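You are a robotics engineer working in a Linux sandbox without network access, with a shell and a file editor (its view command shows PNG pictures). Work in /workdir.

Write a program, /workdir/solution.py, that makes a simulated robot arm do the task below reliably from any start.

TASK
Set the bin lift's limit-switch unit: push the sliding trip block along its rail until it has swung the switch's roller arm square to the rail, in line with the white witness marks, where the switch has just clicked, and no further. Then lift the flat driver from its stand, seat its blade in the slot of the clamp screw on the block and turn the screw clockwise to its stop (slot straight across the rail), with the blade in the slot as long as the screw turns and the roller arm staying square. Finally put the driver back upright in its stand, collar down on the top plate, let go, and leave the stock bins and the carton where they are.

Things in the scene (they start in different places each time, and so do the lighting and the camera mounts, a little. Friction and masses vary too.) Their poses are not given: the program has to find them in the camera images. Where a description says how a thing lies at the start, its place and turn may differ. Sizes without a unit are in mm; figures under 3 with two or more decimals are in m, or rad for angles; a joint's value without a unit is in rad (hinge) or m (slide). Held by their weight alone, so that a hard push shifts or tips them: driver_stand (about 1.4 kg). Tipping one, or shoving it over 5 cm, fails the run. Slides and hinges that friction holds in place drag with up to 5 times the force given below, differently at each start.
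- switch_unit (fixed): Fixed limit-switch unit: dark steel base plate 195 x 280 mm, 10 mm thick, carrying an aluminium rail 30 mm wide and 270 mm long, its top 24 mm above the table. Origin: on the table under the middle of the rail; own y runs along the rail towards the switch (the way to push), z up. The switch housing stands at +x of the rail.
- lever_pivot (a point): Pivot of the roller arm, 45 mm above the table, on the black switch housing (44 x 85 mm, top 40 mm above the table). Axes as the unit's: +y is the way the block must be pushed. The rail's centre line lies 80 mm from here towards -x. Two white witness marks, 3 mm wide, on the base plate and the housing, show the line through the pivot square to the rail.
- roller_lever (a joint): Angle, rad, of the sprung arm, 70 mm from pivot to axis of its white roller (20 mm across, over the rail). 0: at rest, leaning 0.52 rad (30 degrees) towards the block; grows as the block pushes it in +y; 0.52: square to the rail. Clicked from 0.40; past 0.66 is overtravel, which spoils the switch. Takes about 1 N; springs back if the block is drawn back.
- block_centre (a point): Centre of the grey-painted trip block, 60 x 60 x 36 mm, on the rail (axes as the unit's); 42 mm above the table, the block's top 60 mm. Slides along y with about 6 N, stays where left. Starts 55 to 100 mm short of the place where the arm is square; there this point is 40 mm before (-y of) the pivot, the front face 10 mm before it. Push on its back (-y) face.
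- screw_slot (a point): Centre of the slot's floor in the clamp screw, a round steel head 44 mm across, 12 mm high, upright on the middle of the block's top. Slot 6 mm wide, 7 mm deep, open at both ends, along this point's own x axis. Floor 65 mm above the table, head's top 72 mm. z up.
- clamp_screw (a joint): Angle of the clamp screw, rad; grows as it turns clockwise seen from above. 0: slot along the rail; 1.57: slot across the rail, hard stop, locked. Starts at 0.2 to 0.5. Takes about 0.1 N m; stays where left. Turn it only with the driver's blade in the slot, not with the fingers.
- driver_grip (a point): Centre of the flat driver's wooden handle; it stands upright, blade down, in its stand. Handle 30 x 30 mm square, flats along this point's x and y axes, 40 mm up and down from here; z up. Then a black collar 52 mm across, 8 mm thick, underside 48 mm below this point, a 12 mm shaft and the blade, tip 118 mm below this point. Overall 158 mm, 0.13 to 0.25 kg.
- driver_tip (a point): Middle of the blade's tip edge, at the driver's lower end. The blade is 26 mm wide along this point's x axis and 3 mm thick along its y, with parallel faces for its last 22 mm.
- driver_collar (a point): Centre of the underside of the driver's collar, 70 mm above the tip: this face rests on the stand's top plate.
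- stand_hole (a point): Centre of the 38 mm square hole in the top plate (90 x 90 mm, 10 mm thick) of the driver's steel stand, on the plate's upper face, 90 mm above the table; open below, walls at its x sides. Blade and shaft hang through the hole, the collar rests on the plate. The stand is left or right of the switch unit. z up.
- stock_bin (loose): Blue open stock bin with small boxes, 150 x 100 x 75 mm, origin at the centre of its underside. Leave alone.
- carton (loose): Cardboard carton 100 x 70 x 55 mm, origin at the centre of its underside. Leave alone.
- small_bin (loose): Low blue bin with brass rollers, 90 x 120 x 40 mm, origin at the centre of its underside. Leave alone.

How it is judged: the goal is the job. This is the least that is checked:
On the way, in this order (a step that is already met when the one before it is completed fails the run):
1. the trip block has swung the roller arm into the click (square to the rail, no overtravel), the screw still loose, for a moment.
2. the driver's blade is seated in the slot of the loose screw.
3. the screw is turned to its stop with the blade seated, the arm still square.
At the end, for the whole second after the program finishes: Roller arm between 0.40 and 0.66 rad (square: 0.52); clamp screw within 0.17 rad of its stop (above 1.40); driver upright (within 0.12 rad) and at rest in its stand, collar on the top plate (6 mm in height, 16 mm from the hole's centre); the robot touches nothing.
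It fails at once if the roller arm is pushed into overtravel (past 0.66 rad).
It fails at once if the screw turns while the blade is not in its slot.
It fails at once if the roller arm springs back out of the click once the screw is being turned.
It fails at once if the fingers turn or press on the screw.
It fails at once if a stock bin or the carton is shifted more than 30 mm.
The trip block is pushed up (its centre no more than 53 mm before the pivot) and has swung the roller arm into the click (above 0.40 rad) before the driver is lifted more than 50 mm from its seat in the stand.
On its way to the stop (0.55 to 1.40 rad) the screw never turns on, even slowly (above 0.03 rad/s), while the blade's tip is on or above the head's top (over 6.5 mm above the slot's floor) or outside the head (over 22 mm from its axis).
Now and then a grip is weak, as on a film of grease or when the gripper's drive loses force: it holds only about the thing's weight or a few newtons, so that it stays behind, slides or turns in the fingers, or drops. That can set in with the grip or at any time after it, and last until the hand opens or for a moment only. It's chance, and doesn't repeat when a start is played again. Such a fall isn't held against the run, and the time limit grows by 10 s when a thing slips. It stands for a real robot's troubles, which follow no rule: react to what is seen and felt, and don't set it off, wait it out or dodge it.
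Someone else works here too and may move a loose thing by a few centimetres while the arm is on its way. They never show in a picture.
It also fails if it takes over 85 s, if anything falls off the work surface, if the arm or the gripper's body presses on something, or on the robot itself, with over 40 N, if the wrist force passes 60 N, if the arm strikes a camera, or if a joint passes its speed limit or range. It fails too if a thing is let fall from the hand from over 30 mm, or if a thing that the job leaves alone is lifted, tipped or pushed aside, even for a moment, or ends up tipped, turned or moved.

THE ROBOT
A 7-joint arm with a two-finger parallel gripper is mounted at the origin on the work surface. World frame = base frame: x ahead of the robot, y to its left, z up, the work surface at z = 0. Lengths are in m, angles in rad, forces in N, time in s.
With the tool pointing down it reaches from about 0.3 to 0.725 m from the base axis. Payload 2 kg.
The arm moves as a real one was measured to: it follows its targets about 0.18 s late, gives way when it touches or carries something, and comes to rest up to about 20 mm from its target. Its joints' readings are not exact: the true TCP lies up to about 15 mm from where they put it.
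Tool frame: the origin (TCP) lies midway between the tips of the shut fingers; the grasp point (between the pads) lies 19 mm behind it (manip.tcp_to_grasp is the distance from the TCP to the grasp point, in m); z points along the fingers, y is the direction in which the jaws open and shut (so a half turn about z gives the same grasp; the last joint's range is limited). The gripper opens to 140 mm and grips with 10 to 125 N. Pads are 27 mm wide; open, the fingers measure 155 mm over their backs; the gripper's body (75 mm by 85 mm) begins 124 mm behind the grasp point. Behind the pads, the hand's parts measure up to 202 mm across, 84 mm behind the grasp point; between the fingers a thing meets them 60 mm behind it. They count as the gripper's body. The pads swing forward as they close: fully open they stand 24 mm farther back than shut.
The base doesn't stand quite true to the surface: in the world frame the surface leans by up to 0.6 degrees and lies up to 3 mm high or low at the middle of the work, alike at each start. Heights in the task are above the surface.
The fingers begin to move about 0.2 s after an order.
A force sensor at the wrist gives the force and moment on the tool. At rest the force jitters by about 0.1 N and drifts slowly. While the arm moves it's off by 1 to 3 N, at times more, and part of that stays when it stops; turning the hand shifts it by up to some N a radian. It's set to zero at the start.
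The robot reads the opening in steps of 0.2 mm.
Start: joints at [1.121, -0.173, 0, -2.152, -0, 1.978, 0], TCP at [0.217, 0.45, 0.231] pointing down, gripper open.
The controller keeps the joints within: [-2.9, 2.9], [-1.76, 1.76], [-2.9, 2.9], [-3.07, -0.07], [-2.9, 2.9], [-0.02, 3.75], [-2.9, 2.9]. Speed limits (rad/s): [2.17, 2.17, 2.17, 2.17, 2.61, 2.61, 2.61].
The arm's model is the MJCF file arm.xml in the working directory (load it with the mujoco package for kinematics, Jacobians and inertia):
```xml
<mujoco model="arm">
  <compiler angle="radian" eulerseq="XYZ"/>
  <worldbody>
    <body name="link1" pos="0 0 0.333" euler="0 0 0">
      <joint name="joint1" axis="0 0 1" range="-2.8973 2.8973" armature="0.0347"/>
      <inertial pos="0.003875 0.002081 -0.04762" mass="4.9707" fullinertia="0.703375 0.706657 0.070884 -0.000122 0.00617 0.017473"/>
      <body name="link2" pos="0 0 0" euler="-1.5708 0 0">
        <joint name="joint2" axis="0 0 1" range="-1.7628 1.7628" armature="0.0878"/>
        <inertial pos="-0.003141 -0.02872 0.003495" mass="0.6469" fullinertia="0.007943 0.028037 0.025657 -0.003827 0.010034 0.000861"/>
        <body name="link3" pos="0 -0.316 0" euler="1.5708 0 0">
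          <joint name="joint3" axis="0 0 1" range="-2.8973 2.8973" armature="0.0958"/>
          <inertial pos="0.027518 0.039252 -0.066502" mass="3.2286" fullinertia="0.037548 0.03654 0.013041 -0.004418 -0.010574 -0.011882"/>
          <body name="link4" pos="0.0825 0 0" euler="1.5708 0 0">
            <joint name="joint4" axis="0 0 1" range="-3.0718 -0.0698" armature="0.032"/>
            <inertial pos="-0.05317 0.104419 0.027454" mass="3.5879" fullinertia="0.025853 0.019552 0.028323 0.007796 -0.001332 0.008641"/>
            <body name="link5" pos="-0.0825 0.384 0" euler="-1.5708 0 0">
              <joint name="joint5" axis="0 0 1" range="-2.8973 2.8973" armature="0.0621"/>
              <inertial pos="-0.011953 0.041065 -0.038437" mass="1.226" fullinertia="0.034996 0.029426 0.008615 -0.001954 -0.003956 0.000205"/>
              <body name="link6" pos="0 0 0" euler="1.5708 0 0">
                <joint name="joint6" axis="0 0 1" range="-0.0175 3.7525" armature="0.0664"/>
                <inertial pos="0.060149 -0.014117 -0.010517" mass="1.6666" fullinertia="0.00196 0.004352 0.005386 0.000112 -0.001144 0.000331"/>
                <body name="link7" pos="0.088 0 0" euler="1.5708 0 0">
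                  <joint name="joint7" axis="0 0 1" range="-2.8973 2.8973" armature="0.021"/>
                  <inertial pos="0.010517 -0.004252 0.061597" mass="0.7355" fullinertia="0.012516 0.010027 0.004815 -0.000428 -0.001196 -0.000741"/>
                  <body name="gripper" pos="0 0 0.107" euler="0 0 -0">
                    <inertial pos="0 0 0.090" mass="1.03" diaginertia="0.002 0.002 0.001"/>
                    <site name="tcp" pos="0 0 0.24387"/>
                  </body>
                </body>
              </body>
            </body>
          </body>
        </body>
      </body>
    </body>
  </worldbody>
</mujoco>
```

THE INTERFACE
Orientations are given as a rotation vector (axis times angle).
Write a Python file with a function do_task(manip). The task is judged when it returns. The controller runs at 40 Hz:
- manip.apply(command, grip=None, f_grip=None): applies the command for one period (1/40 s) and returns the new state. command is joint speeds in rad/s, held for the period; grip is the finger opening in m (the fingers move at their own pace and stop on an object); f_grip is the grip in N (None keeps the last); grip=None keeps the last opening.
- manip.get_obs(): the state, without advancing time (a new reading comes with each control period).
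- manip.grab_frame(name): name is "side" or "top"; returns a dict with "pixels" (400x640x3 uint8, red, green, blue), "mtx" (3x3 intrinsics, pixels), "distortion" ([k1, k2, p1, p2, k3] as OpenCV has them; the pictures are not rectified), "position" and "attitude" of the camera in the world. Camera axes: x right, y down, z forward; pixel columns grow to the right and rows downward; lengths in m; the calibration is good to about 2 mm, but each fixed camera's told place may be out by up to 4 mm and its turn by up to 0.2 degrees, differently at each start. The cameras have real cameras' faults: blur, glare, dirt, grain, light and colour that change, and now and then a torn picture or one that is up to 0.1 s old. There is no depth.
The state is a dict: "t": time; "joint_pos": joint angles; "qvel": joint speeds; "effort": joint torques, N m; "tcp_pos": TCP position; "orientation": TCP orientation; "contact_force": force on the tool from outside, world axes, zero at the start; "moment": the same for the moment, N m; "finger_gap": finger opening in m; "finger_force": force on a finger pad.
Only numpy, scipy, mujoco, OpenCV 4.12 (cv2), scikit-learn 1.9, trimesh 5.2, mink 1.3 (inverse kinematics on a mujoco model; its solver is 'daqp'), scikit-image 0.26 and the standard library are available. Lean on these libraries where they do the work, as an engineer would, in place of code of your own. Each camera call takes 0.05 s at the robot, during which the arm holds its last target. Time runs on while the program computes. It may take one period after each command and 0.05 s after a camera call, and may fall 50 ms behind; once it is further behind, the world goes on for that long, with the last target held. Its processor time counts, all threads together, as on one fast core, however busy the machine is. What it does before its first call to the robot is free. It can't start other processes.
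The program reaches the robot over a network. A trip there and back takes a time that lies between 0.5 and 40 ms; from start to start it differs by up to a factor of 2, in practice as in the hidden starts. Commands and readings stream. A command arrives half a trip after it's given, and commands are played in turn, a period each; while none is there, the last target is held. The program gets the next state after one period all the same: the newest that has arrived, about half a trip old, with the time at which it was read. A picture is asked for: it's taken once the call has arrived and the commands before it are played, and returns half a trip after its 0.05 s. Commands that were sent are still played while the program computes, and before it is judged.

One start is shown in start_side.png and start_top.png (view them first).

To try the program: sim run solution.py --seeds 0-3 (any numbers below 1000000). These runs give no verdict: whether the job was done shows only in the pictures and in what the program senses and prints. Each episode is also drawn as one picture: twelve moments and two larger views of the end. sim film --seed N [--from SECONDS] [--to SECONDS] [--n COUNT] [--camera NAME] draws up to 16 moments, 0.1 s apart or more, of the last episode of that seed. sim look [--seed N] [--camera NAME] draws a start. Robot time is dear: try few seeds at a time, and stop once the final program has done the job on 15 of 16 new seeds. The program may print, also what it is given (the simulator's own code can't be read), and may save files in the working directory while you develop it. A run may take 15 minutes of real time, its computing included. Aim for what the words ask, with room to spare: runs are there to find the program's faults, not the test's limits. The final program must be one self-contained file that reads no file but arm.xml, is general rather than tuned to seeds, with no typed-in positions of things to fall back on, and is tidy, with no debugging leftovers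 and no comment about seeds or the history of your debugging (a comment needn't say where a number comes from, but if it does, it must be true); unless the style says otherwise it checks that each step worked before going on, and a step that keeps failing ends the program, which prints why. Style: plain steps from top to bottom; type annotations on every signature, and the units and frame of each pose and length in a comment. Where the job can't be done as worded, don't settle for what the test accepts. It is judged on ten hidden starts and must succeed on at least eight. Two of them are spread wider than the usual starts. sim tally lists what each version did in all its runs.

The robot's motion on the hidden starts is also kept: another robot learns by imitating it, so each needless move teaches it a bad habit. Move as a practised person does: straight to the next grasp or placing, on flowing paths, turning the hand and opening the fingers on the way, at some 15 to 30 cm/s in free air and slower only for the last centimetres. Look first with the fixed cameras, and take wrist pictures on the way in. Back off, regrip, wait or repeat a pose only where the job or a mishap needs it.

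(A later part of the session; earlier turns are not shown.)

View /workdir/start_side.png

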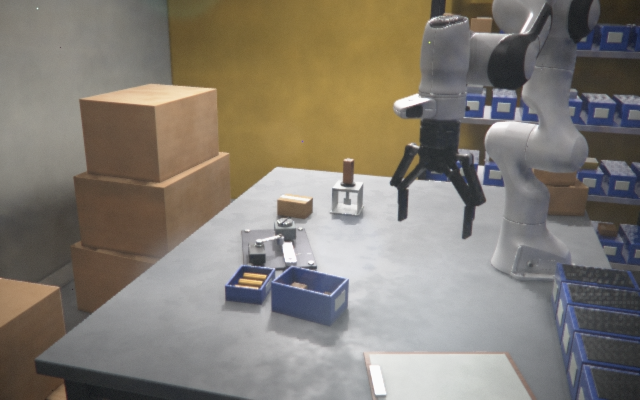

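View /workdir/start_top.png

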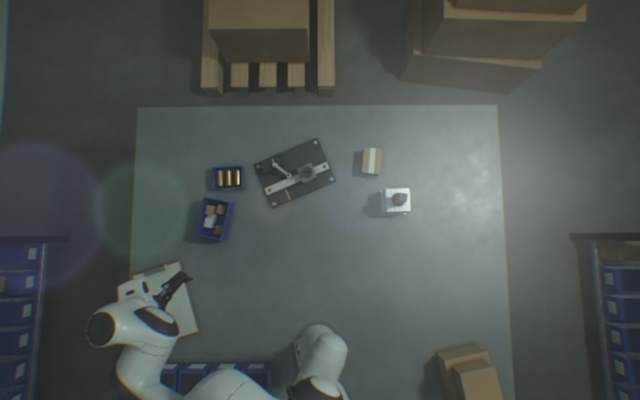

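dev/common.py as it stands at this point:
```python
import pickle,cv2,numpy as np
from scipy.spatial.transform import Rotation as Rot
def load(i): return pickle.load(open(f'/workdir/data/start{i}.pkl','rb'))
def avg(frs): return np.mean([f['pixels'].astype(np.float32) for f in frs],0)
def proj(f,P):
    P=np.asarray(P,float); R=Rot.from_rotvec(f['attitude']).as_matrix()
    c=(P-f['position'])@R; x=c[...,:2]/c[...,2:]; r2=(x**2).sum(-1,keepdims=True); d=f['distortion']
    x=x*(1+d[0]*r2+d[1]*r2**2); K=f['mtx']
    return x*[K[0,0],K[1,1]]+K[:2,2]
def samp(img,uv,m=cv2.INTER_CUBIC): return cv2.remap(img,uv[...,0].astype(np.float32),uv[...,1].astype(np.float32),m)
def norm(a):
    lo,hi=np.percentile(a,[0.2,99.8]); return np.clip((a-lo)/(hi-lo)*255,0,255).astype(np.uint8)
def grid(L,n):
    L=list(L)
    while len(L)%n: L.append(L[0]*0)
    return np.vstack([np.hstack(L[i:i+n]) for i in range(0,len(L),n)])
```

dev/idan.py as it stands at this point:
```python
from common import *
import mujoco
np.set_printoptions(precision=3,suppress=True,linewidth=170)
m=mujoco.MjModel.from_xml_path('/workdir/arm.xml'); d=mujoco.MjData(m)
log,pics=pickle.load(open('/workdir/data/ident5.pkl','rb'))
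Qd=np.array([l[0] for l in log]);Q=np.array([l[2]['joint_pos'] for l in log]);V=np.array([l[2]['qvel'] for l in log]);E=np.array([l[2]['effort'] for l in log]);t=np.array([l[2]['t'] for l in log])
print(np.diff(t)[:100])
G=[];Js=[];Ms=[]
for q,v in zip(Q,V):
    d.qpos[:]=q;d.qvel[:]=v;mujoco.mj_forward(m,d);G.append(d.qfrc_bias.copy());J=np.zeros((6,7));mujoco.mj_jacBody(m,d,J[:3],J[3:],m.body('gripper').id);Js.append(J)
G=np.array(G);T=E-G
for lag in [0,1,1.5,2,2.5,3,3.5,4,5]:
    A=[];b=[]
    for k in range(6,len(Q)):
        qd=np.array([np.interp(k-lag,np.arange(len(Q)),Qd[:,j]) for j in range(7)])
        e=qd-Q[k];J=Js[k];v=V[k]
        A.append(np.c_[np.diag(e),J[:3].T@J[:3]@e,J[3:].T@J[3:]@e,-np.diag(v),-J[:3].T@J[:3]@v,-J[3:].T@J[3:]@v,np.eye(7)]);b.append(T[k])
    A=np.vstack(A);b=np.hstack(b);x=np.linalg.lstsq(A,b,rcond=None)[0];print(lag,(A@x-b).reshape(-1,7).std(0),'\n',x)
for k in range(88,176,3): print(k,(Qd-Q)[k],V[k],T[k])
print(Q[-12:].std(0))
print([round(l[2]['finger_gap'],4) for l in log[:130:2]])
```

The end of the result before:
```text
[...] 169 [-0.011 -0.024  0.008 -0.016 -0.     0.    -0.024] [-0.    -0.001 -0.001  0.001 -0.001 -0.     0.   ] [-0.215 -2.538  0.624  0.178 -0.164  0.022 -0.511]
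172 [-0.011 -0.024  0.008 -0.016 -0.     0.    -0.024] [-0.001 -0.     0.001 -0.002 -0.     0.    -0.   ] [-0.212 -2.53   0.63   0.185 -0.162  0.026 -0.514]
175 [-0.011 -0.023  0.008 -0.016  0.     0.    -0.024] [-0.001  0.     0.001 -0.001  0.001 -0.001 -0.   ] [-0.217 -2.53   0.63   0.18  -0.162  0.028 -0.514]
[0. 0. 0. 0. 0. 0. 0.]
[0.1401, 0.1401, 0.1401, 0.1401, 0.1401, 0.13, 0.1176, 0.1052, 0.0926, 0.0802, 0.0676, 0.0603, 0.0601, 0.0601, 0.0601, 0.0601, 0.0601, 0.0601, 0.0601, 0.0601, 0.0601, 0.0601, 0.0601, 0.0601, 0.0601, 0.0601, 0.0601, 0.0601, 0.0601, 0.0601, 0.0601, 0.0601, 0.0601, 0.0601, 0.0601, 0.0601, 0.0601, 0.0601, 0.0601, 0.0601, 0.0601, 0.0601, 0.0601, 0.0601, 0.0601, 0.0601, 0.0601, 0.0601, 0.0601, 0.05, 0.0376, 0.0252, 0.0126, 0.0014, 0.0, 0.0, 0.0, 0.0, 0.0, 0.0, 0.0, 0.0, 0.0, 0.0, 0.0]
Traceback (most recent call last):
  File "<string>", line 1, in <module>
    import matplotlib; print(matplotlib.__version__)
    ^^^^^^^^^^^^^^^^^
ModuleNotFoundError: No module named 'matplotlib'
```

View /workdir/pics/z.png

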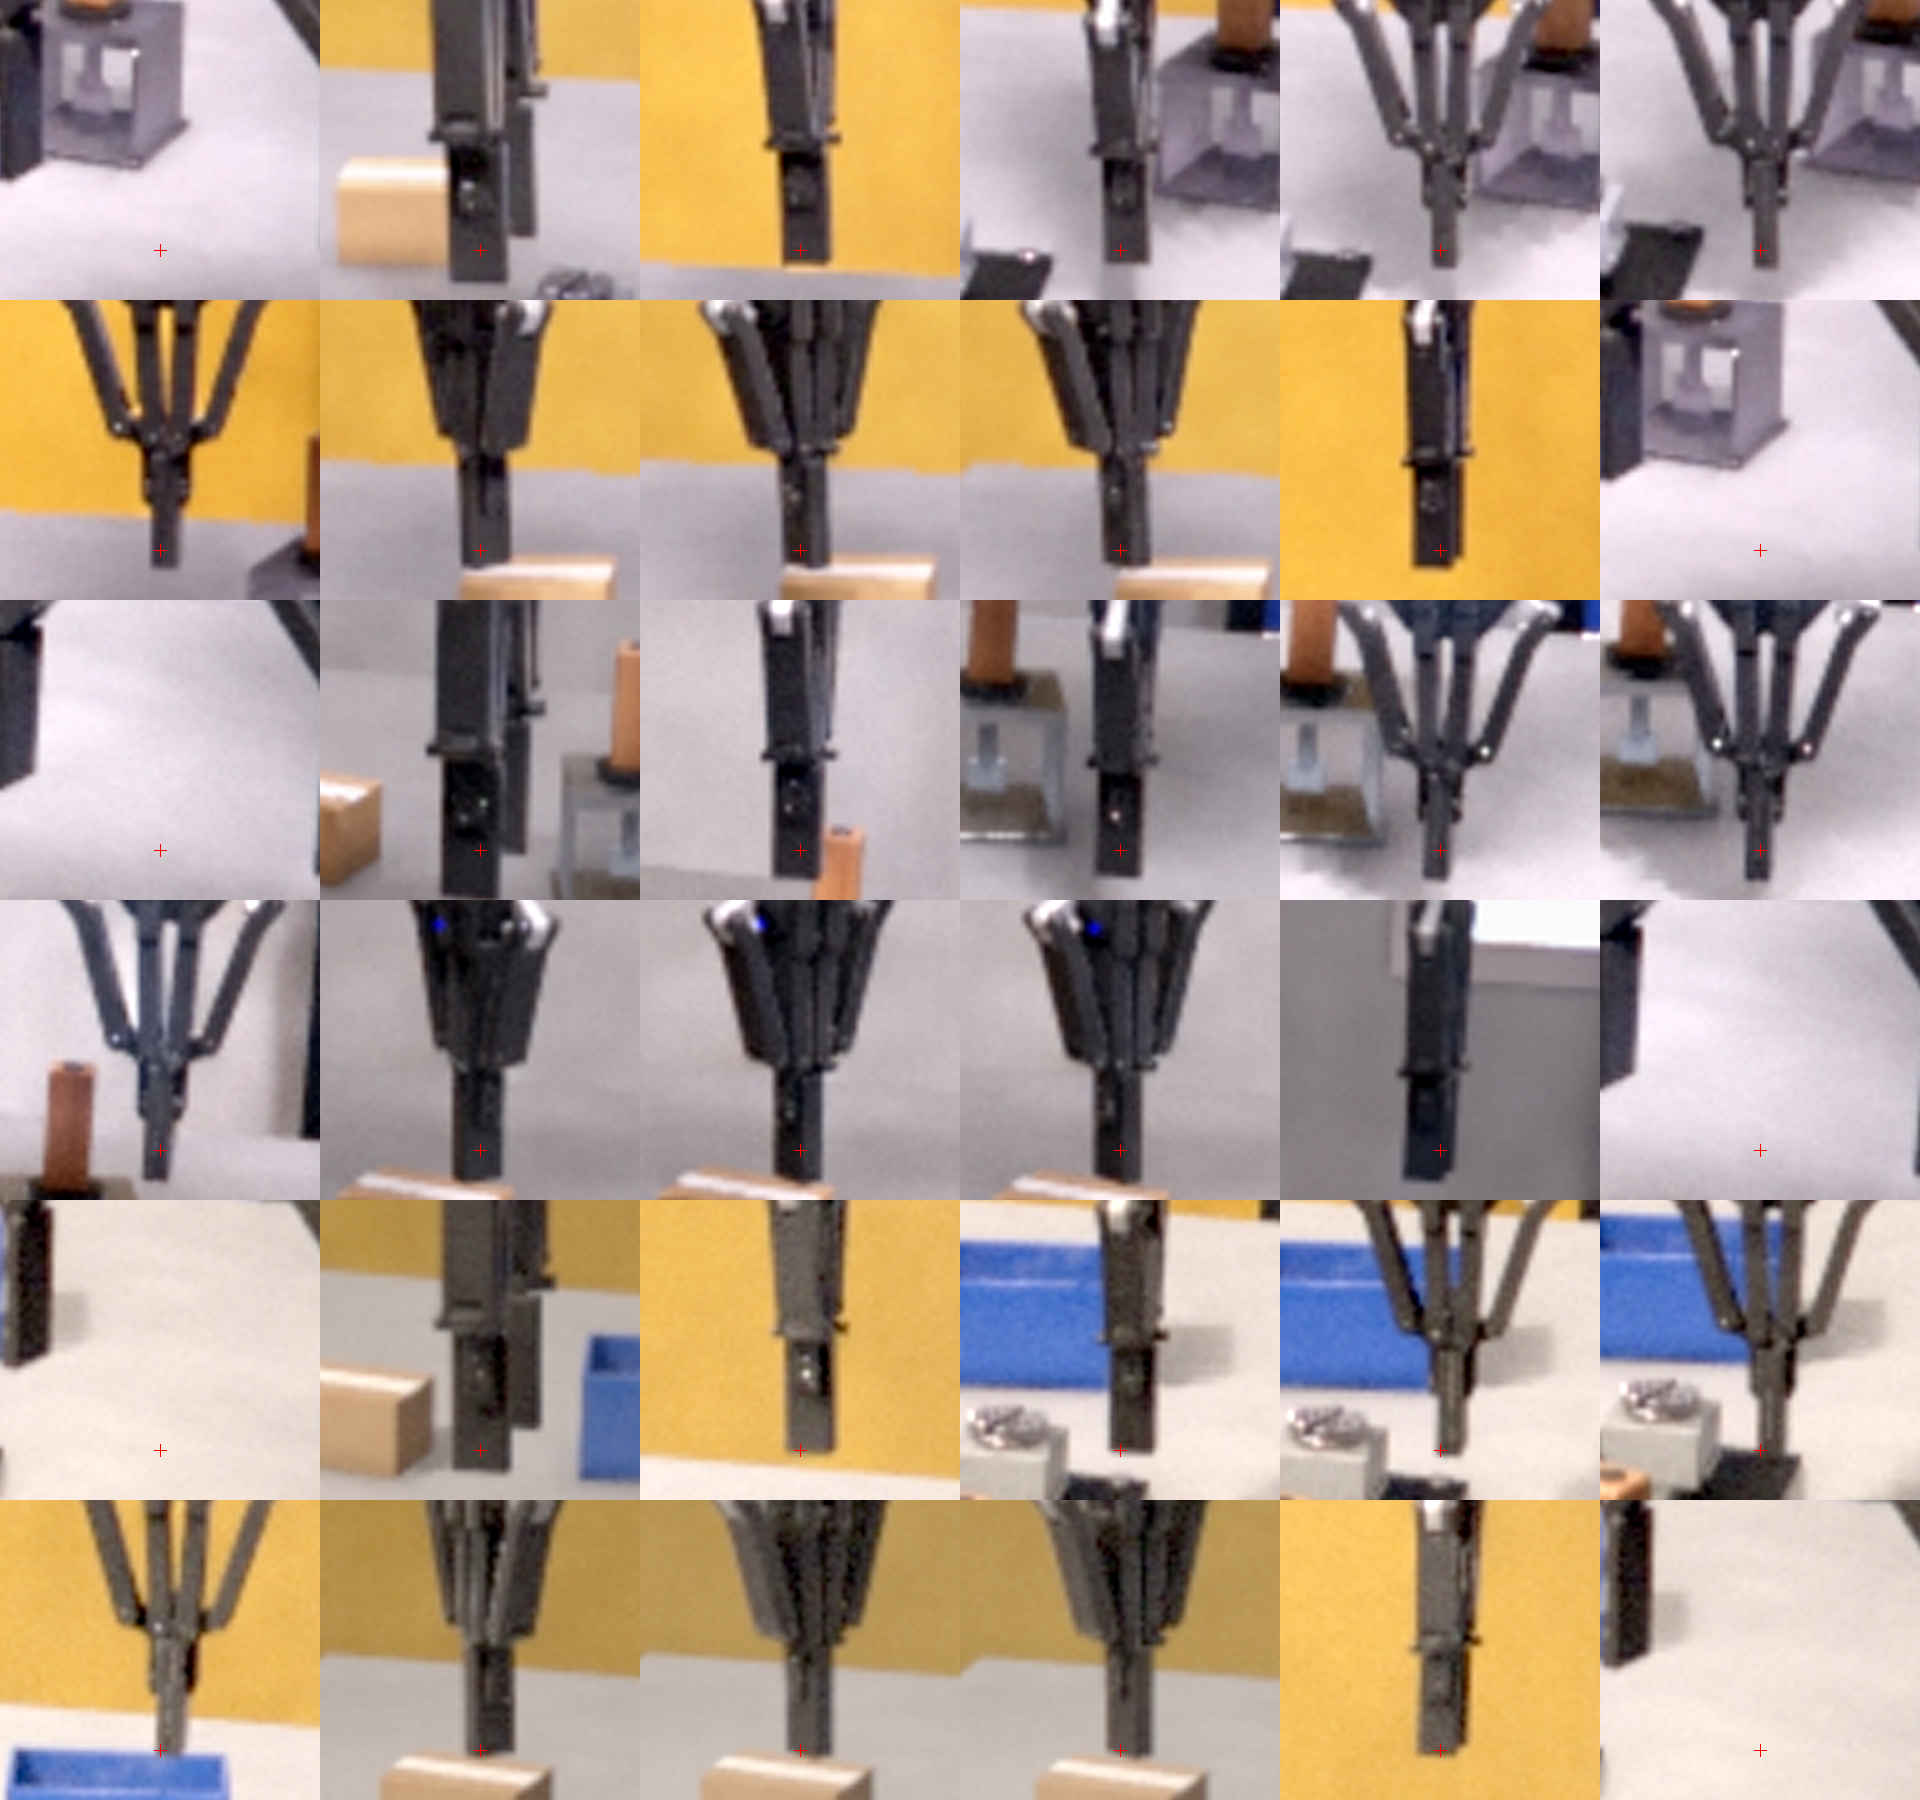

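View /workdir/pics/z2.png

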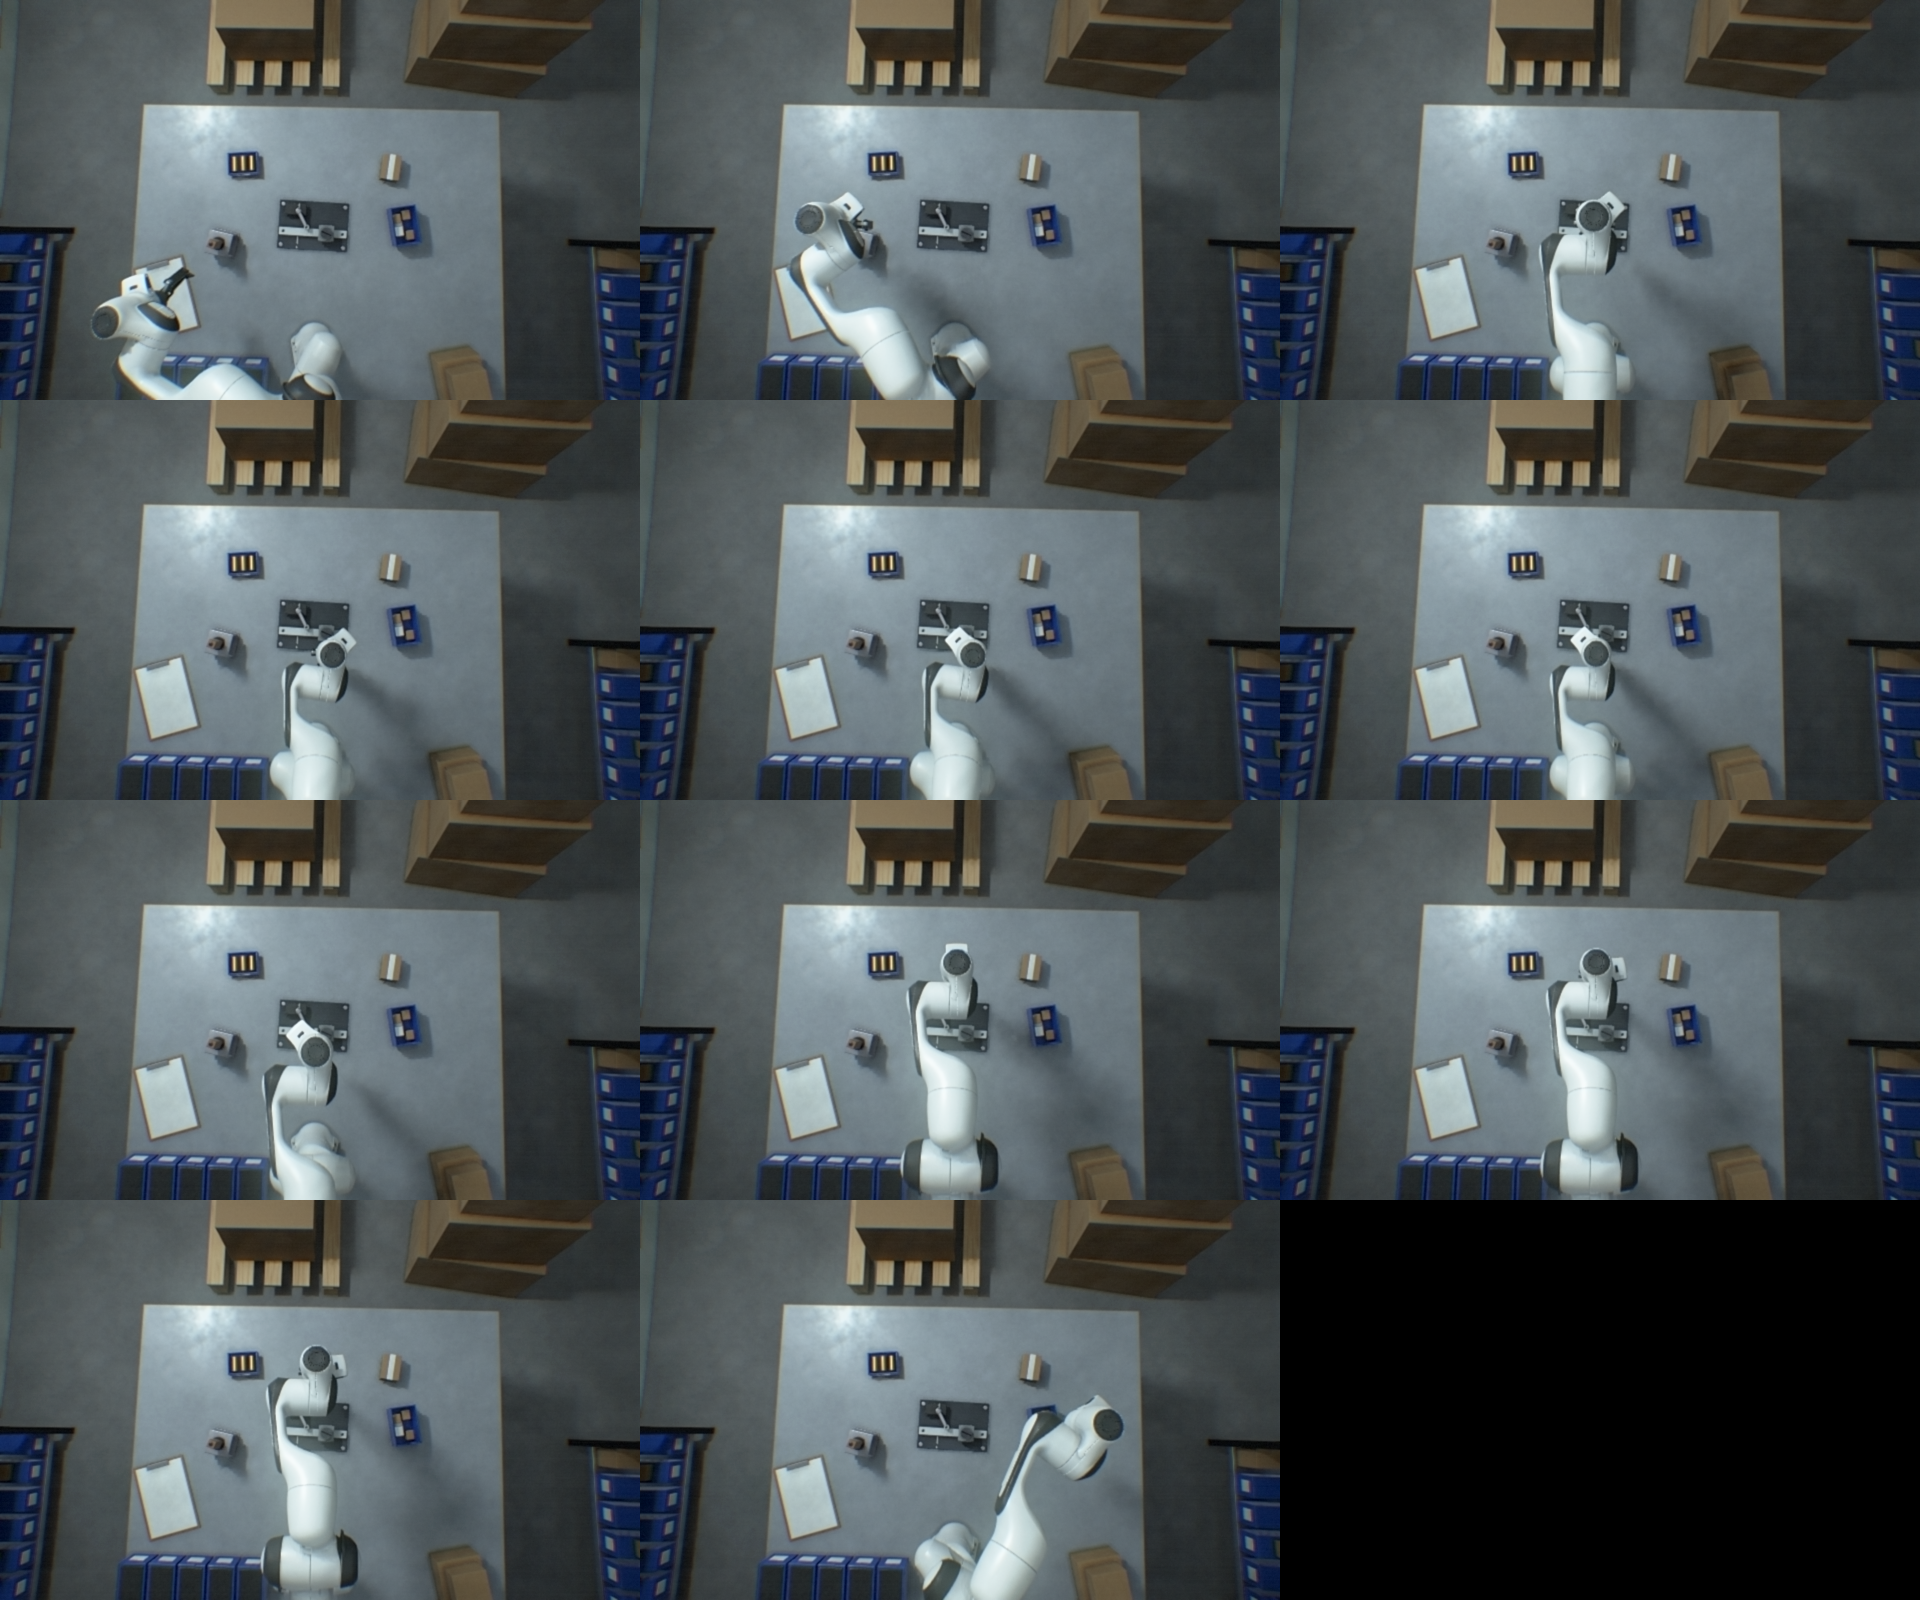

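```bash
cd /workdir; cat > dev/ident2.py <<'E'
import pickle, time, numpy as np
def do_task(manip):
    o=manip.get_obs(); q=o['joint_pos'].copy(); log=[]; rng=np.random.default_rng(0)
    def st(qn):
        nonlocal q
        o=manip.apply((qn-q)*40); q=qn.copy(); log.append((q.copy(),None,o))
    q0=q.copy(); q1=np.array([0,.1,0,-1.9,0,2.,0])
    for k in range(80):
        s=min(1,(k+1)/60); st(q0+(q1-q0)*s*s*(3-2*s))
    for i in range(14):
        a=q.copy(); b=q1+rng.uniform(-.05,.05,7)
        for k in range(16): st(a+(b-a)*min(1,(k+1)/(2 if i%2 else 4)))
    ph=rng.uniform(1.2,2.6,7)
    a=q-q1
    for k in range(280): st(q1+a*max(0,1-k/10)+.07*np.sin(ph*k/40))
    pickle.dump((log,None),open('/workdir/data/identB.pkl','wb'))
E
sim run dev/ident2.py --seeds 5
cat > dev/idan.py <<'E'
from common import *
import mujoco
from scipy.optimize import least_squares
from scipy.signal import lfilter,savgol_filter
np.set_printoptions(precision=3,suppress=True,linewidth=170)
m=mujoco.MjModel.from_xml_path('/workdir/arm.xml'); d=mujoco.MjData(m)
log,pics=pickle.load(open('/workdir/data/identB.pkl','rb'))
Qd=np.array([l[0] for l in log]);Q=np.array([l[2]['joint_pos'] for l in log]);V=np.array([l[2]['qvel'] for l in log]);E=np.array([l[2]['effort'] for l in log]);t=np.array([l[2]['t'] for l in log])
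print(t[:5],np.unique(np.diff(t).round(4)))
G=[];Js=[];Ms=[];Z=[]
for q,v in zip(Q,V):
    d.qpos[:]=q;d.qvel[:]=v;mujoco.mj_forward(m,d);G.append(d.qfrc_bias.copy());J=np.zeros((6,7));mujoco.mj_jacBody(m,d,J[:3],J[3:],m.body('gripper').id);Js.append(J)
    J2=np.zeros((6,7));mujoco.mj_jacSite(m,d,J2[:3],J2[3:],0);Z.append(J2-J)
    M=np.zeros((7,7))
    for j in range(7): mujoco.mj_mulM(m,d,M[j],np.eye(7)[j].copy())
    Ms.append(M)
G=np.array(G);T=E-G;Js=np.array(Js);Z=np.array(Z);Ms=np.array(Ms)
n=len(Q);tf=np.arange(0,n,.04)
def res(x):
    lag,tau,zz=x[:3];J=Js+zz*Z
    u=np.array([np.interp(tf-lag,np.arange(n),Qd[:,j]-Qd[0,j]) for j in range(7)]);a=np.exp(-.04/abs(tau))
    qd=lfilter([1-a],[1,-a],u)[:,::25].T+Qd[0];e=qd-Q
    f=np.einsum('kij,kj->ki',J,e)*np.repeat(x[10:12],3)-np.einsum('kij,kj->ki',J,V)*np.repeat(x[19:21],3)
    return (e*x[3:10]-V*x[12:19]+np.einsum('kij,ki->kj',J,f)+x[21:28]-T)[60:].ravel()
r=least_squares(res,np.r_[3,.5,0,40,30,50,25,35,25,10,400,15,4,6,5,5,3,2,1,37,2,np.zeros(7)]);print(r.x,r.fun.reshape(-1,7).std(0))
A=np.gradient(V,axis=0)*40;F=T-np.einsum('kij,kj->ki',Ms,A)
for j in range(7):
    print(j,[ (round(np.median(F[310:][s,j]),2) if (s:=(V[310:,j]>a)&(V[310:,j]<b)).any() else None) for a,b in[(-1,-.1),(-.1,-.05),(-.05,-.02),(-.02,-.006),(.006,.02),(.02,.05),(.05,.1),(.1,1)]])
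for k in range(94,108):print(k,Qd[k]-Q[k],T[k])
E
python dev/idan.py | sed 's/np.float64//g'
```

```text
seed 5: ran (15.92 s)
  peaks (forces smoothed over 0.04 s; joint_speed as a share of its limit): {'wrist_N': 5.16, 'joint_speed': 0.52}
seed 5 drawn, picture: /workdir/pics/film_20_5.png
1 run
[0.017 0.042 0.067 0.092 0.117] [0.025]
[  3.678  -0.006   0.012  39.729  28.83   50.741  24.181  34.41   24.271   9.221 432.266  15.949   4.23    5.998   6.259   5.723   2.855   2.106   0.784  37.762   2.047
   0.25   -0.9     0.249   0.381   0.018   0.061   0.031] [0.102 0.084 0.098 0.065 0.023 0.036 0.027]
0 [(-1.19), (-1.07), (-1.06), (-0.94), (0.51), (0.6), (0.64), (0.61)]
1 [(-3.14), (-3.08), (-3.06), (-2.99), (-0.68), (-0.61), (-0.54), (-0.52)]
2 [(-0.79), (-0.71), (-0.68), (-0.7), (0.56), (0.69), (0.74), (0.74)]
3 [(0.08), (0.09), (0.05), (0.04), (2.19), (2.2), (2.24), (2.3)]
4 [(-0.9), (-0.89), (-0.89), (-0.9), (0.81), (0.82), (0.82), (0.83)]
5 [(-0.63), (-0.62), (-0.61), (-0.63), (0.5), (0.5), (0.49), (0.49)]
6 [(-0.51), (-0.52), (-0.52), (-0.53), (0.51), (0.51), (0.51), (0.53)]
94 [ 0.01  -0.009 -0.014 -0.014  0.017  0.016  0.01 ] [ 1.306 -1.617  0.745  0.363  0.84   0.496  0.244]
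95 [ 0.01  -0.009 -0.012 -0.014  0.016  0.016  0.01 ] [ 1.287 -1.658  0.698  0.378  0.84   0.505  0.261]
96 [ 0.015  0.005  0.034  0.027 -0.024  0.012 -0.019] [ 1.221 -1.669  0.571  0.372  0.839  0.516  0.278]
97 [ 0.02   0.019  0.08   0.067 -0.065  0.009 -0.047] [ 1.113 -1.67   0.396  0.362  0.839  0.517  0.299]
98 [ 0.02   0.019  0.08   0.068 -0.066  0.009 -0.047] [ 0.976 -1.664  0.201  0.328  0.833  0.521  0.322]
99 [ 0.019  0.019  0.08   0.068 -0.066  0.008 -0.047] [ 3.184 -2.292  2.92   1.607  0.235  0.816 -0.232]
100 [ 0.019  0.019  0.079  0.068 -0.065  0.007 -0.046] [ 9.982 -3.776 11.035  4.95  -1.323  1.342 -1.411]
101 [ 0.019  0.019  0.074  0.066 -0.061  0.004 -0.038] [11.675 -4.411 12.806  6.37  -1.09   1.448 -0.899]
102 [ 0.019  0.018  0.066  0.063 -0.053  0.001 -0.028] [ 7.653 -2.934  7.693  4.398 -0.553  0.785 -0.242]
103 [ 0.018  0.018  0.056  0.058 -0.046 -0.003 -0.022] [ 4.892 -1.994  4.46   3.13  -0.563  0.472 -0.251]
104 [ 0.016  0.017  0.046  0.053 -0.039 -0.005 -0.019] [ 2.374 -1.258  1.931  2.254 -0.653  0.317 -0.318]
105 [ 0.012  0.017  0.036  0.048 -0.034 -0.006 -0.019] [ 0.132 -0.691 -0.15   1.654 -0.724  0.245 -0.215]
106 [ 0.008  0.017  0.028  0.043 -0.03  -0.006 -0.019] [-1.716 -0.317 -1.769  1.277 -0.814  0.209 -0.078]
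107 [ 0.003  0.017  0.021  0.038 -0.026 -0.006 -0.019] [-3.062 -0.019 -2.91   0.906 -0.89   0.088  0.006]
```

```bash
cd /workdir; cat > dev/geo.py <<'E'
from common import *
def R2(a): return np.array([[np.cos(a),-np.sin(a)],[np.sin(a),np.cos(a)]])
def rect(f,img,c,yaw,z,half,res):
    a=np.arange(-half,half+res/2,res);g=np.stack(np.meshgrid(a,a,indexing='ij'),-1)@R2(yaw).T+c
    return samp(img,proj(f,np.dstack([g,np.full(g.shape[:2],z)])))
def templ(yaw,res):
    a=np.arange(-.176,.176+res/2,res);g=np.stack(np.meshgrid(a,a,indexing='ij'),-1)@R2(yaw);x,y=g[...,0],g[...,1]
    t=np.zeros(x.shape,np.float32);t[(x>-.07)&(x<.125)&(abs(y)<.14)]=-1;t[(abs(x)<.015)&(abs(y)<.135)]=.3
    return t
from scipy.optimize import minimize
acc={z:[] for z in(.01,.024,.04)};P=[]
for s in range(16):
    d=load(s);f=d['top'][0];im=np.log(avg(d['top']).mean(2)+10)
    r=rect(f,im,(.55,0),0,.015,.5,.004);best=(-1,)
    for yaw in np.arange(-3.14,3.14,.05):
        m=cv2.matchTemplate(r,templ(yaw,.004),cv2.TM_CCOEFF_NORMED);i,j=np.unravel_index(m.argmax(),m.shape)
        best=max(best,(m.max(),.05+.176+i*.004,-.5+.176+j*.004,yaw))
    def cost(p):
        t=np.linspace(-1,1,40);S=0
        for pts,n,sg in [(np.c_[t*0+k*.015,t*.13,t*0+.024],(k,0,0),-1) for k in(-1,1)]+[(np.c_[t*.05+.07,t*0+k*.14,t*0+.008],(0,k,0),1) for k in(-1,1)]:
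            for e in(-1,1):
                q=pts+np.array(n)*e*.003;q=np.c_[q[:,:2]@R2(p[2]*10).T+p[:2],q[:,2]];S+=sg*e*samp(im,proj(f,q)[None],cv2.INTER_LANCZOS4).sum()
        return -S
    x0=np.array([best[1],best[2],best[3]/10]);p=minimize(cost,x0,method='Nelder-Mead',options=dict(initial_simplex=np.vstack([x0,x0+np.eye(3)*.003]),xatol=1e-5)).x
    print(s,np.round(best,3),p.round(4));P.append(p*[1,1,10])
    for z in acc: a=rect(f,im,p[:2],p[2]*10,z,.16,.0005);acc[z].append((a-a.mean())/a.std())
L=[]
for z in acc:
    a=cv2.cvtColor(norm(np.mean(acc[z],0)),cv2.COLOR_GRAY2BGR)
    for i in range(0,641,40):
        for j in range(0,641,40): cv2.circle(a,(i,j),1 if (i,j)!=(320,320) else 3,(0,0,255),-1)
    L.append(a)
cv2.imwrite('/workdir/pics/z.png',np.hstack(L));np.save('/workdir/data/unit.npy',P)
E
python dev/geo.py
```

View /workdir/pics/z.png

```text
0 [0.646 0.542 0.064 0.16 ] [0.5402 0.067  0.0176]
1 [0.8   0.554 0.14  0.11 ] [0.5535 0.1394 0.0115]
2 [ 0.833  0.55  -0.036 -0.29 ] [ 0.5513 -0.034  -0.0305]
3 [ 0.841  0.426  0.016 -0.04 ] [ 0.4268  0.0153 -0.004 ]
4 [ 0.804  0.506  0.096 -0.09 ] [ 0.5059  0.0978 -0.0111]
5 [ 0.829  0.482 -0.028  0.01 ] [ 0.4823 -0.028   0.0019]
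6 [ 0.854  0.522 -0.012  0.31 ] [ 0.5219 -0.0138  0.0311]
7 [ 0.784  0.586 -0.044 -0.44 ] [ 0.5866 -0.0434 -0.0411]
8 [ 0.836  0.57   0.124 -0.04 ] [ 0.5694  0.1216 -0.0016]
9 [ 0.842  0.594  0.06  -0.04 ] [ 0.5938  0.0617 -0.0027]
10 [ 0.835  0.514 -0.092 -0.69 ] [ 0.5139 -0.0915 -0.0692]
11 [ 0.826  0.482 -0.084 -0.34 ] [ 0.4788 -0.0848 -0.0355]
12 [ 0.811  0.618 -0.056 -0.29 ] [ 0.6179 -0.0565 -0.0288]
13 [ 0.816  0.574 -0.088 -0.14 ] [ 0.5736 -0.0861 -0.0154]
14 [ 0.712  0.654 -0.04   0.41 ] [ 0.6569 -0.0473  0.0404]
15 [ 0.756  0.494 -0.036 -0.84 ] [ 0.4935 -0.0382 -0.0819]
```

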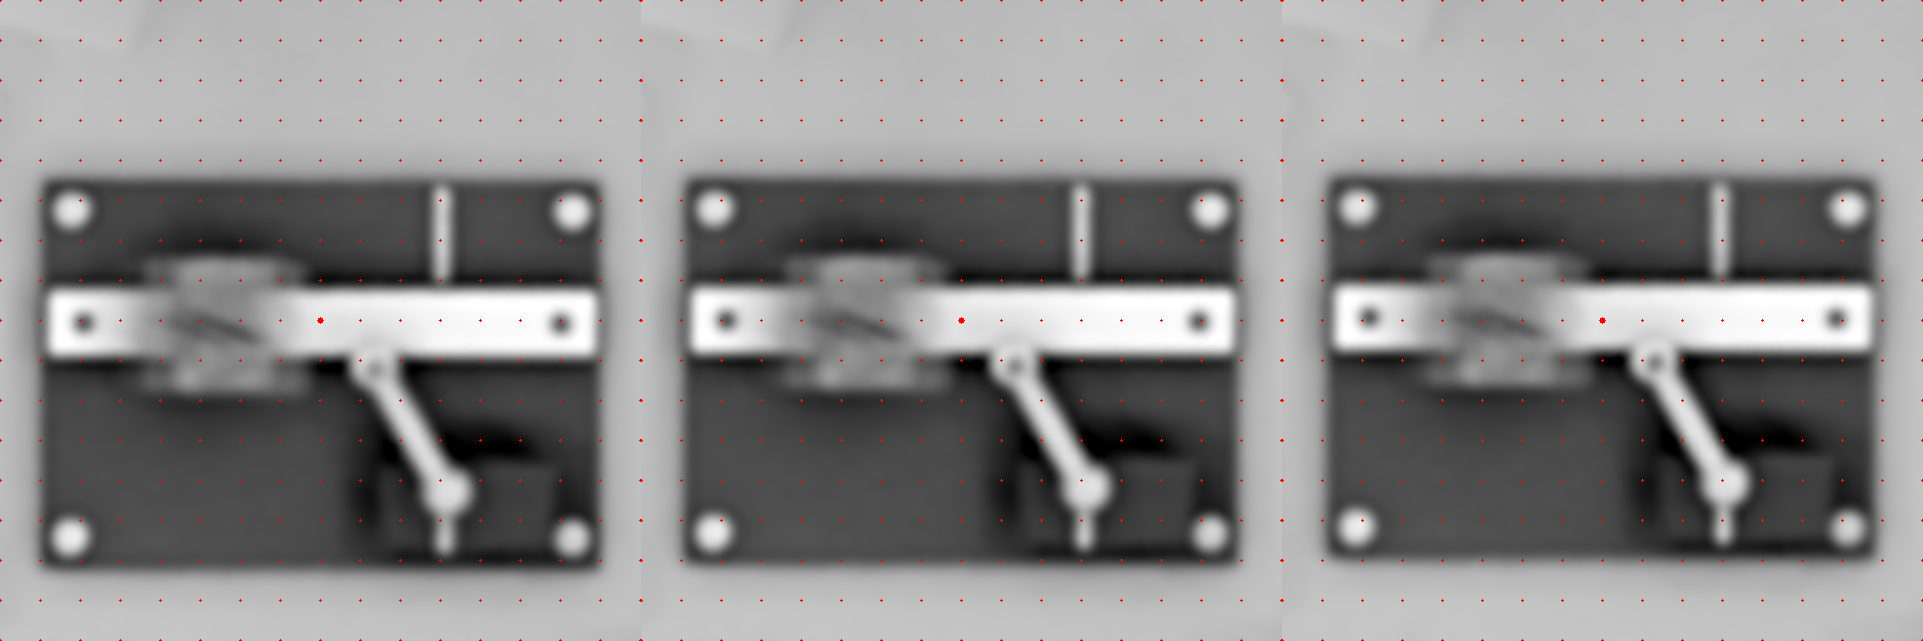

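```bash
cd /workdir; cat > dev/idan2.py <<'E'
from common import *
import mujoco
np.set_printoptions(precision=3,suppress=True,linewidth=170)
m=mujoco.MjModel.from_xml_path('/workdir/arm.xml'); d=mujoco.MjData(m)
rows=[]
for fn in('identB','ident5'):
  log,pics=pickle.load(open(f'/workdir/data/{fn}.pkl','rb'))
  Qd=np.array([l[0] for l in log]);Q=np.array([l[2]['joint_pos'] for l in log]);V=np.array([l[2]['qvel'] for l in log]);A=np.gradient(V,axis=0)*40
  for k in range(6,len(Q)):
    d.qpos[:]=Q[k];d.qvel[:]=V[k];mujoco.mj_forward(m,d);J=np.zeros((6,7));mujoco.mj_jacBody(m,d,J[:3],J[3:],m.body('gripper').id)
    e=.3*Qd[k-3]+.7*Qd[k-4]-Q[k];Ma=np.zeros(7);mujoco.mj_mulM(m,d,Ma,A[k].copy())
    t=e*[40,30,50,25,35,25,10]-V[k]*[4,6,5,5,3,2,1]+J.T@(np.repeat([400,15],3)*(J@e)-np.repeat([37,2],3)*(J@V[k]))-Ma
    if abs(A[k]).max()<1.5: rows.append((t,V[k],Q[k]))
T,V,Q=np.array(rows).transpose(1,0,2)
for j in range(7):
    s=abs(V[:,j])>.015;X=np.c_[np.sign(V[s,j]),np.ones(s.sum()),V[s,j]];x=np.linalg.lstsq(X,T[s,j],rcond=None)[0];print(j,s.sum(),x,(X@x-T[s,j]).std())
for k in range(90,460,5): o=log[k][2];print(k,abs(o['qvel']).max().round(2),o['contact_force'],o['moment'])
E
python dev/idan2.py
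```

```text
0 540 [ 0.734 -0.393  0.113] 0.1899891330196811
1 479 [ 1.02  -0.926  0.376] 0.22074754009008027
2 291 [ 0.708 -0.207  0.697] 0.08681175803371002
3 453 [1.001 0.67  0.055] 0.1354591277060158
4 207 [ 0.845 -0.046 -0.136] 0.017211854136311
5 354 [ 0.553 -0.148  0.162] 0.05742717635474616
6 470 [ 0.509 -0.038 -0.041] 0.016155726200818156
90 0.0 [ 0.495 -0.241  0.272] [-0.016  0.055 -0.007]
95 0.0 [ 0.396 -0.281  0.156] [ 0.002  0.066 -0.009]
100 0.02 [-0.025  0.138  0.069] [0.048 0.098 0.003]
105 0.13 [0.509 0.714 0.649] [0.131 0.094 0.001]
110 0.29 [0.875 2.032 0.233] [ 0.217  0.022 -0.018]
115 0.49 [-0.799  1.183 -0.082] [ 0.205  0.007 -0.021]
120 0.66 [0.206 1.381 0.028] [ 0.122 -0.011 -0.022]
125 0.76 [ 1.829  0.577 -0.775] [ 0.023 -0.027 -0.015]
130 0.79 [ 1.854 -0.882 -0.533] [-0.059 -0.014 -0.024]
135 0.73 [ 1.821 -0.863  0.317] [-0.129 -0.004 -0.025]
140 0.58 [-0.05  -1.119  0.118] [-0.181  0.027 -0.019]
145 0.39 [ 0.727 -1.559  0.494] [-0.186  0.038 -0.021]
150 0.19 [ 0.89  -1.163  0.448] [-0.157  0.034 -0.017]
155 0.04 [ 0.591 -0.552 -0.03 ] [-0.092  0.016 -0.029]
160 0.0 [ 0.653 -0.027  0.008] [-0.006  0.017 -0.017]
165 0.0 [0.688 0.157 0.141] [-0.019  0.014 -0.024]
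170 0.0 [ 0.887 -0.028  0.211] [-0.009  0.004 -0.022]
175 0.0 [ 0.714 -0.269  0.219] [-0.02   0.009 -0.016]
180 0.0 [ 0.922 -0.056  0.218] [-0.018  0.009 -0.02 ]
185 0.01 [ 0.987 -0.265  0.093] [-0.021 -0.013 -0.028]
190 0.1 [ 0.681 -0.368  0.245] [-0.018 -0.021 -0.021]
195 0.29 [1.214 0.176 1.472] [ 0.03  -0.056 -0.02 ]
200 0.49 [0.608 0.235 1.503] [ 0.028 -0.076 -0.021]
205 0.63 [ 1.31  -0.449  0.153] [-0.002 -0.076 -0.021]
210 0.69 [ 1.221 -0.073  0.293] [-0.03  -0.05  -0.018]
215 0.65 [ 0.117 -0.074 -0.461] [-0.043 -0.03  -0.012]
220 0.56 [ 0.693 -0.788 -0.801] [-0.051  0.023 -0.018]
225 0.41 [ 0.392 -0.53  -1.756] [-0.059  0.061 -0.019]
230 0.22 [ 1.048 -0.52  -0.292] [-0.07   0.061 -0.019]
235 0.06 [ 0.159 -0.449 -0.514] [-0.048  0.049 -0.01 ]
240 0.01 [ 0.751 -0.255 -0.021] [-0.019  0.011 -0.012]
245 0.0 [ 0.522 -0.243 -0.205] [-0.029 -0.005 -0.017]
250 0.0 [ 0.587 -0.198 -0.058] [-0.032  0.006 -0.018]
255 0.0 [ 0.556 -0.481 -0.2  ] [-0.035  0.007 -0.016]
260 0.0 [ 0.478 -0.303 -0.129] [-0.026  0.001 -0.016]
265 0.1 [ 0.547 -0.217 -0.1  ] [-0.033  0.011 -0.026]
270 0.44 [ 0.478 -0.117 -0.189] [-0.028  0.01  -0.04 ]
275 0.94 [ 0.915 -0.462  0.142] [-0.017  0.006 -0.046]
280 1.44 [ 0.565 -0.149 -0.041] [-0.04  -0.008 -0.021]
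285 1.83 [0.709 0.397 0.347] [-0.03  -0.011 -0.022]
290 2.02 [ 0.784  0.494 -0.421] [-0.034 -0.028 -0.007]
295 1.95 [0.966 0.77  0.205] [-0.05  -0.034  0.014]
300 1.65 [ 1.186 -0.534  0.059] [-0.058 -0.048  0.024]
305 1.18 [0.533 0.053 0.471] [-0.066 -0.047  0.035]
310 0.66 [-0.134  0.1    0.499] [-0.072 -0.05   0.032]
315 0.25 [-0.161 -0.103  0.287] [-0.061 -0.068  0.024]
320 0.07 [0.198 0.001 0.311] [-0.067 -0.062  0.009]
325 0.02 [ 0.253 -0.159  0.37 ] [-0.072 -0.063  0.009]
330 0.01 [0.101 0.041 0.489] [-0.071 -0.058  0.006]
335 0.0 [-0.106 -0.158  0.309] [-0.075 -0.057  0.008]
340 0.0 [ 0.18  -0.259  0.173] [-0.08  -0.066  0.006]
345 0.0 [ 0.3   -0.095  0.392] [-0.073 -0.063  0.012]
350 0.0 [ 0.205 -0.147  0.192] [-0.073 -0.066  0.006]
355 0.0 [ 0.233 -0.09   0.386] [-0.079 -0.063  0.012]
360 0.01 [ 0.126 -0.292  0.37 ] [-0.073 -0.063  0.007]
365 0.02 [ 0.181 -0.267  0.185] [-0.083 -0.061  0.008]
370 0.04 [ 0.343 -0.358  0.349] [-0.097 -0.058  0.016]
375 0.07 [-0.277 -0.749  0.313] [-0.097 -0.064  0.012]
380 0.08 [ 0.037 -0.417 -0.086] [-0.084 -0.07   0.016]
385 0.09 [ 0.006 -0.277  0.09 ] [-0.087 -0.065  0.013]
390 0.1 [-0.116 -0.186 -0.072] [-0.086 -0.072  0.016]
395 0.11 [ 0.064 -0.024 -0.122] [-0.065 -0.064  0.01 ]
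400 0.1 [-0.105 -0.255 -0.121] [-0.072 -0.071  0.013]
405 0.09 [0.25  0.135 0.315] [-0.064 -0.07   0.011]
410 0.08 [-0.451 -0.477 -0.143] [-0.061 -0.055  0.007]
415 0.07 [-0.065 -0.585  0.291] [-0.065 -0.074  0.015]
420 0.05 [ 0.13  -0.073 -0.01 ] [-0.06  -0.076  0.012]
425 0.04 [ 0.386 -0.398  0.076] [-0.068 -0.086  0.023]
430 0.02 [ 0.015 -0.253  0.095] [-0.065 -0.079  0.014]
435 0.01 [-0.019 -0.511  0.303] [-0.068 -0.078  0.01 ]
440 0.0 [-0.279 -0.395 -0.071] [-0.069 -0.081  0.014]
445 0.0 [ 0.002 -0.371  0.019] [-0.069 -0.072  0.019]
450 0.0 [ 0.178 -0.497 -0.002] [-0.072 -0.075  0.014]
455 0.0 [-0.22  -0.464  0.076] [-0.071 -0.072  0.011]
```

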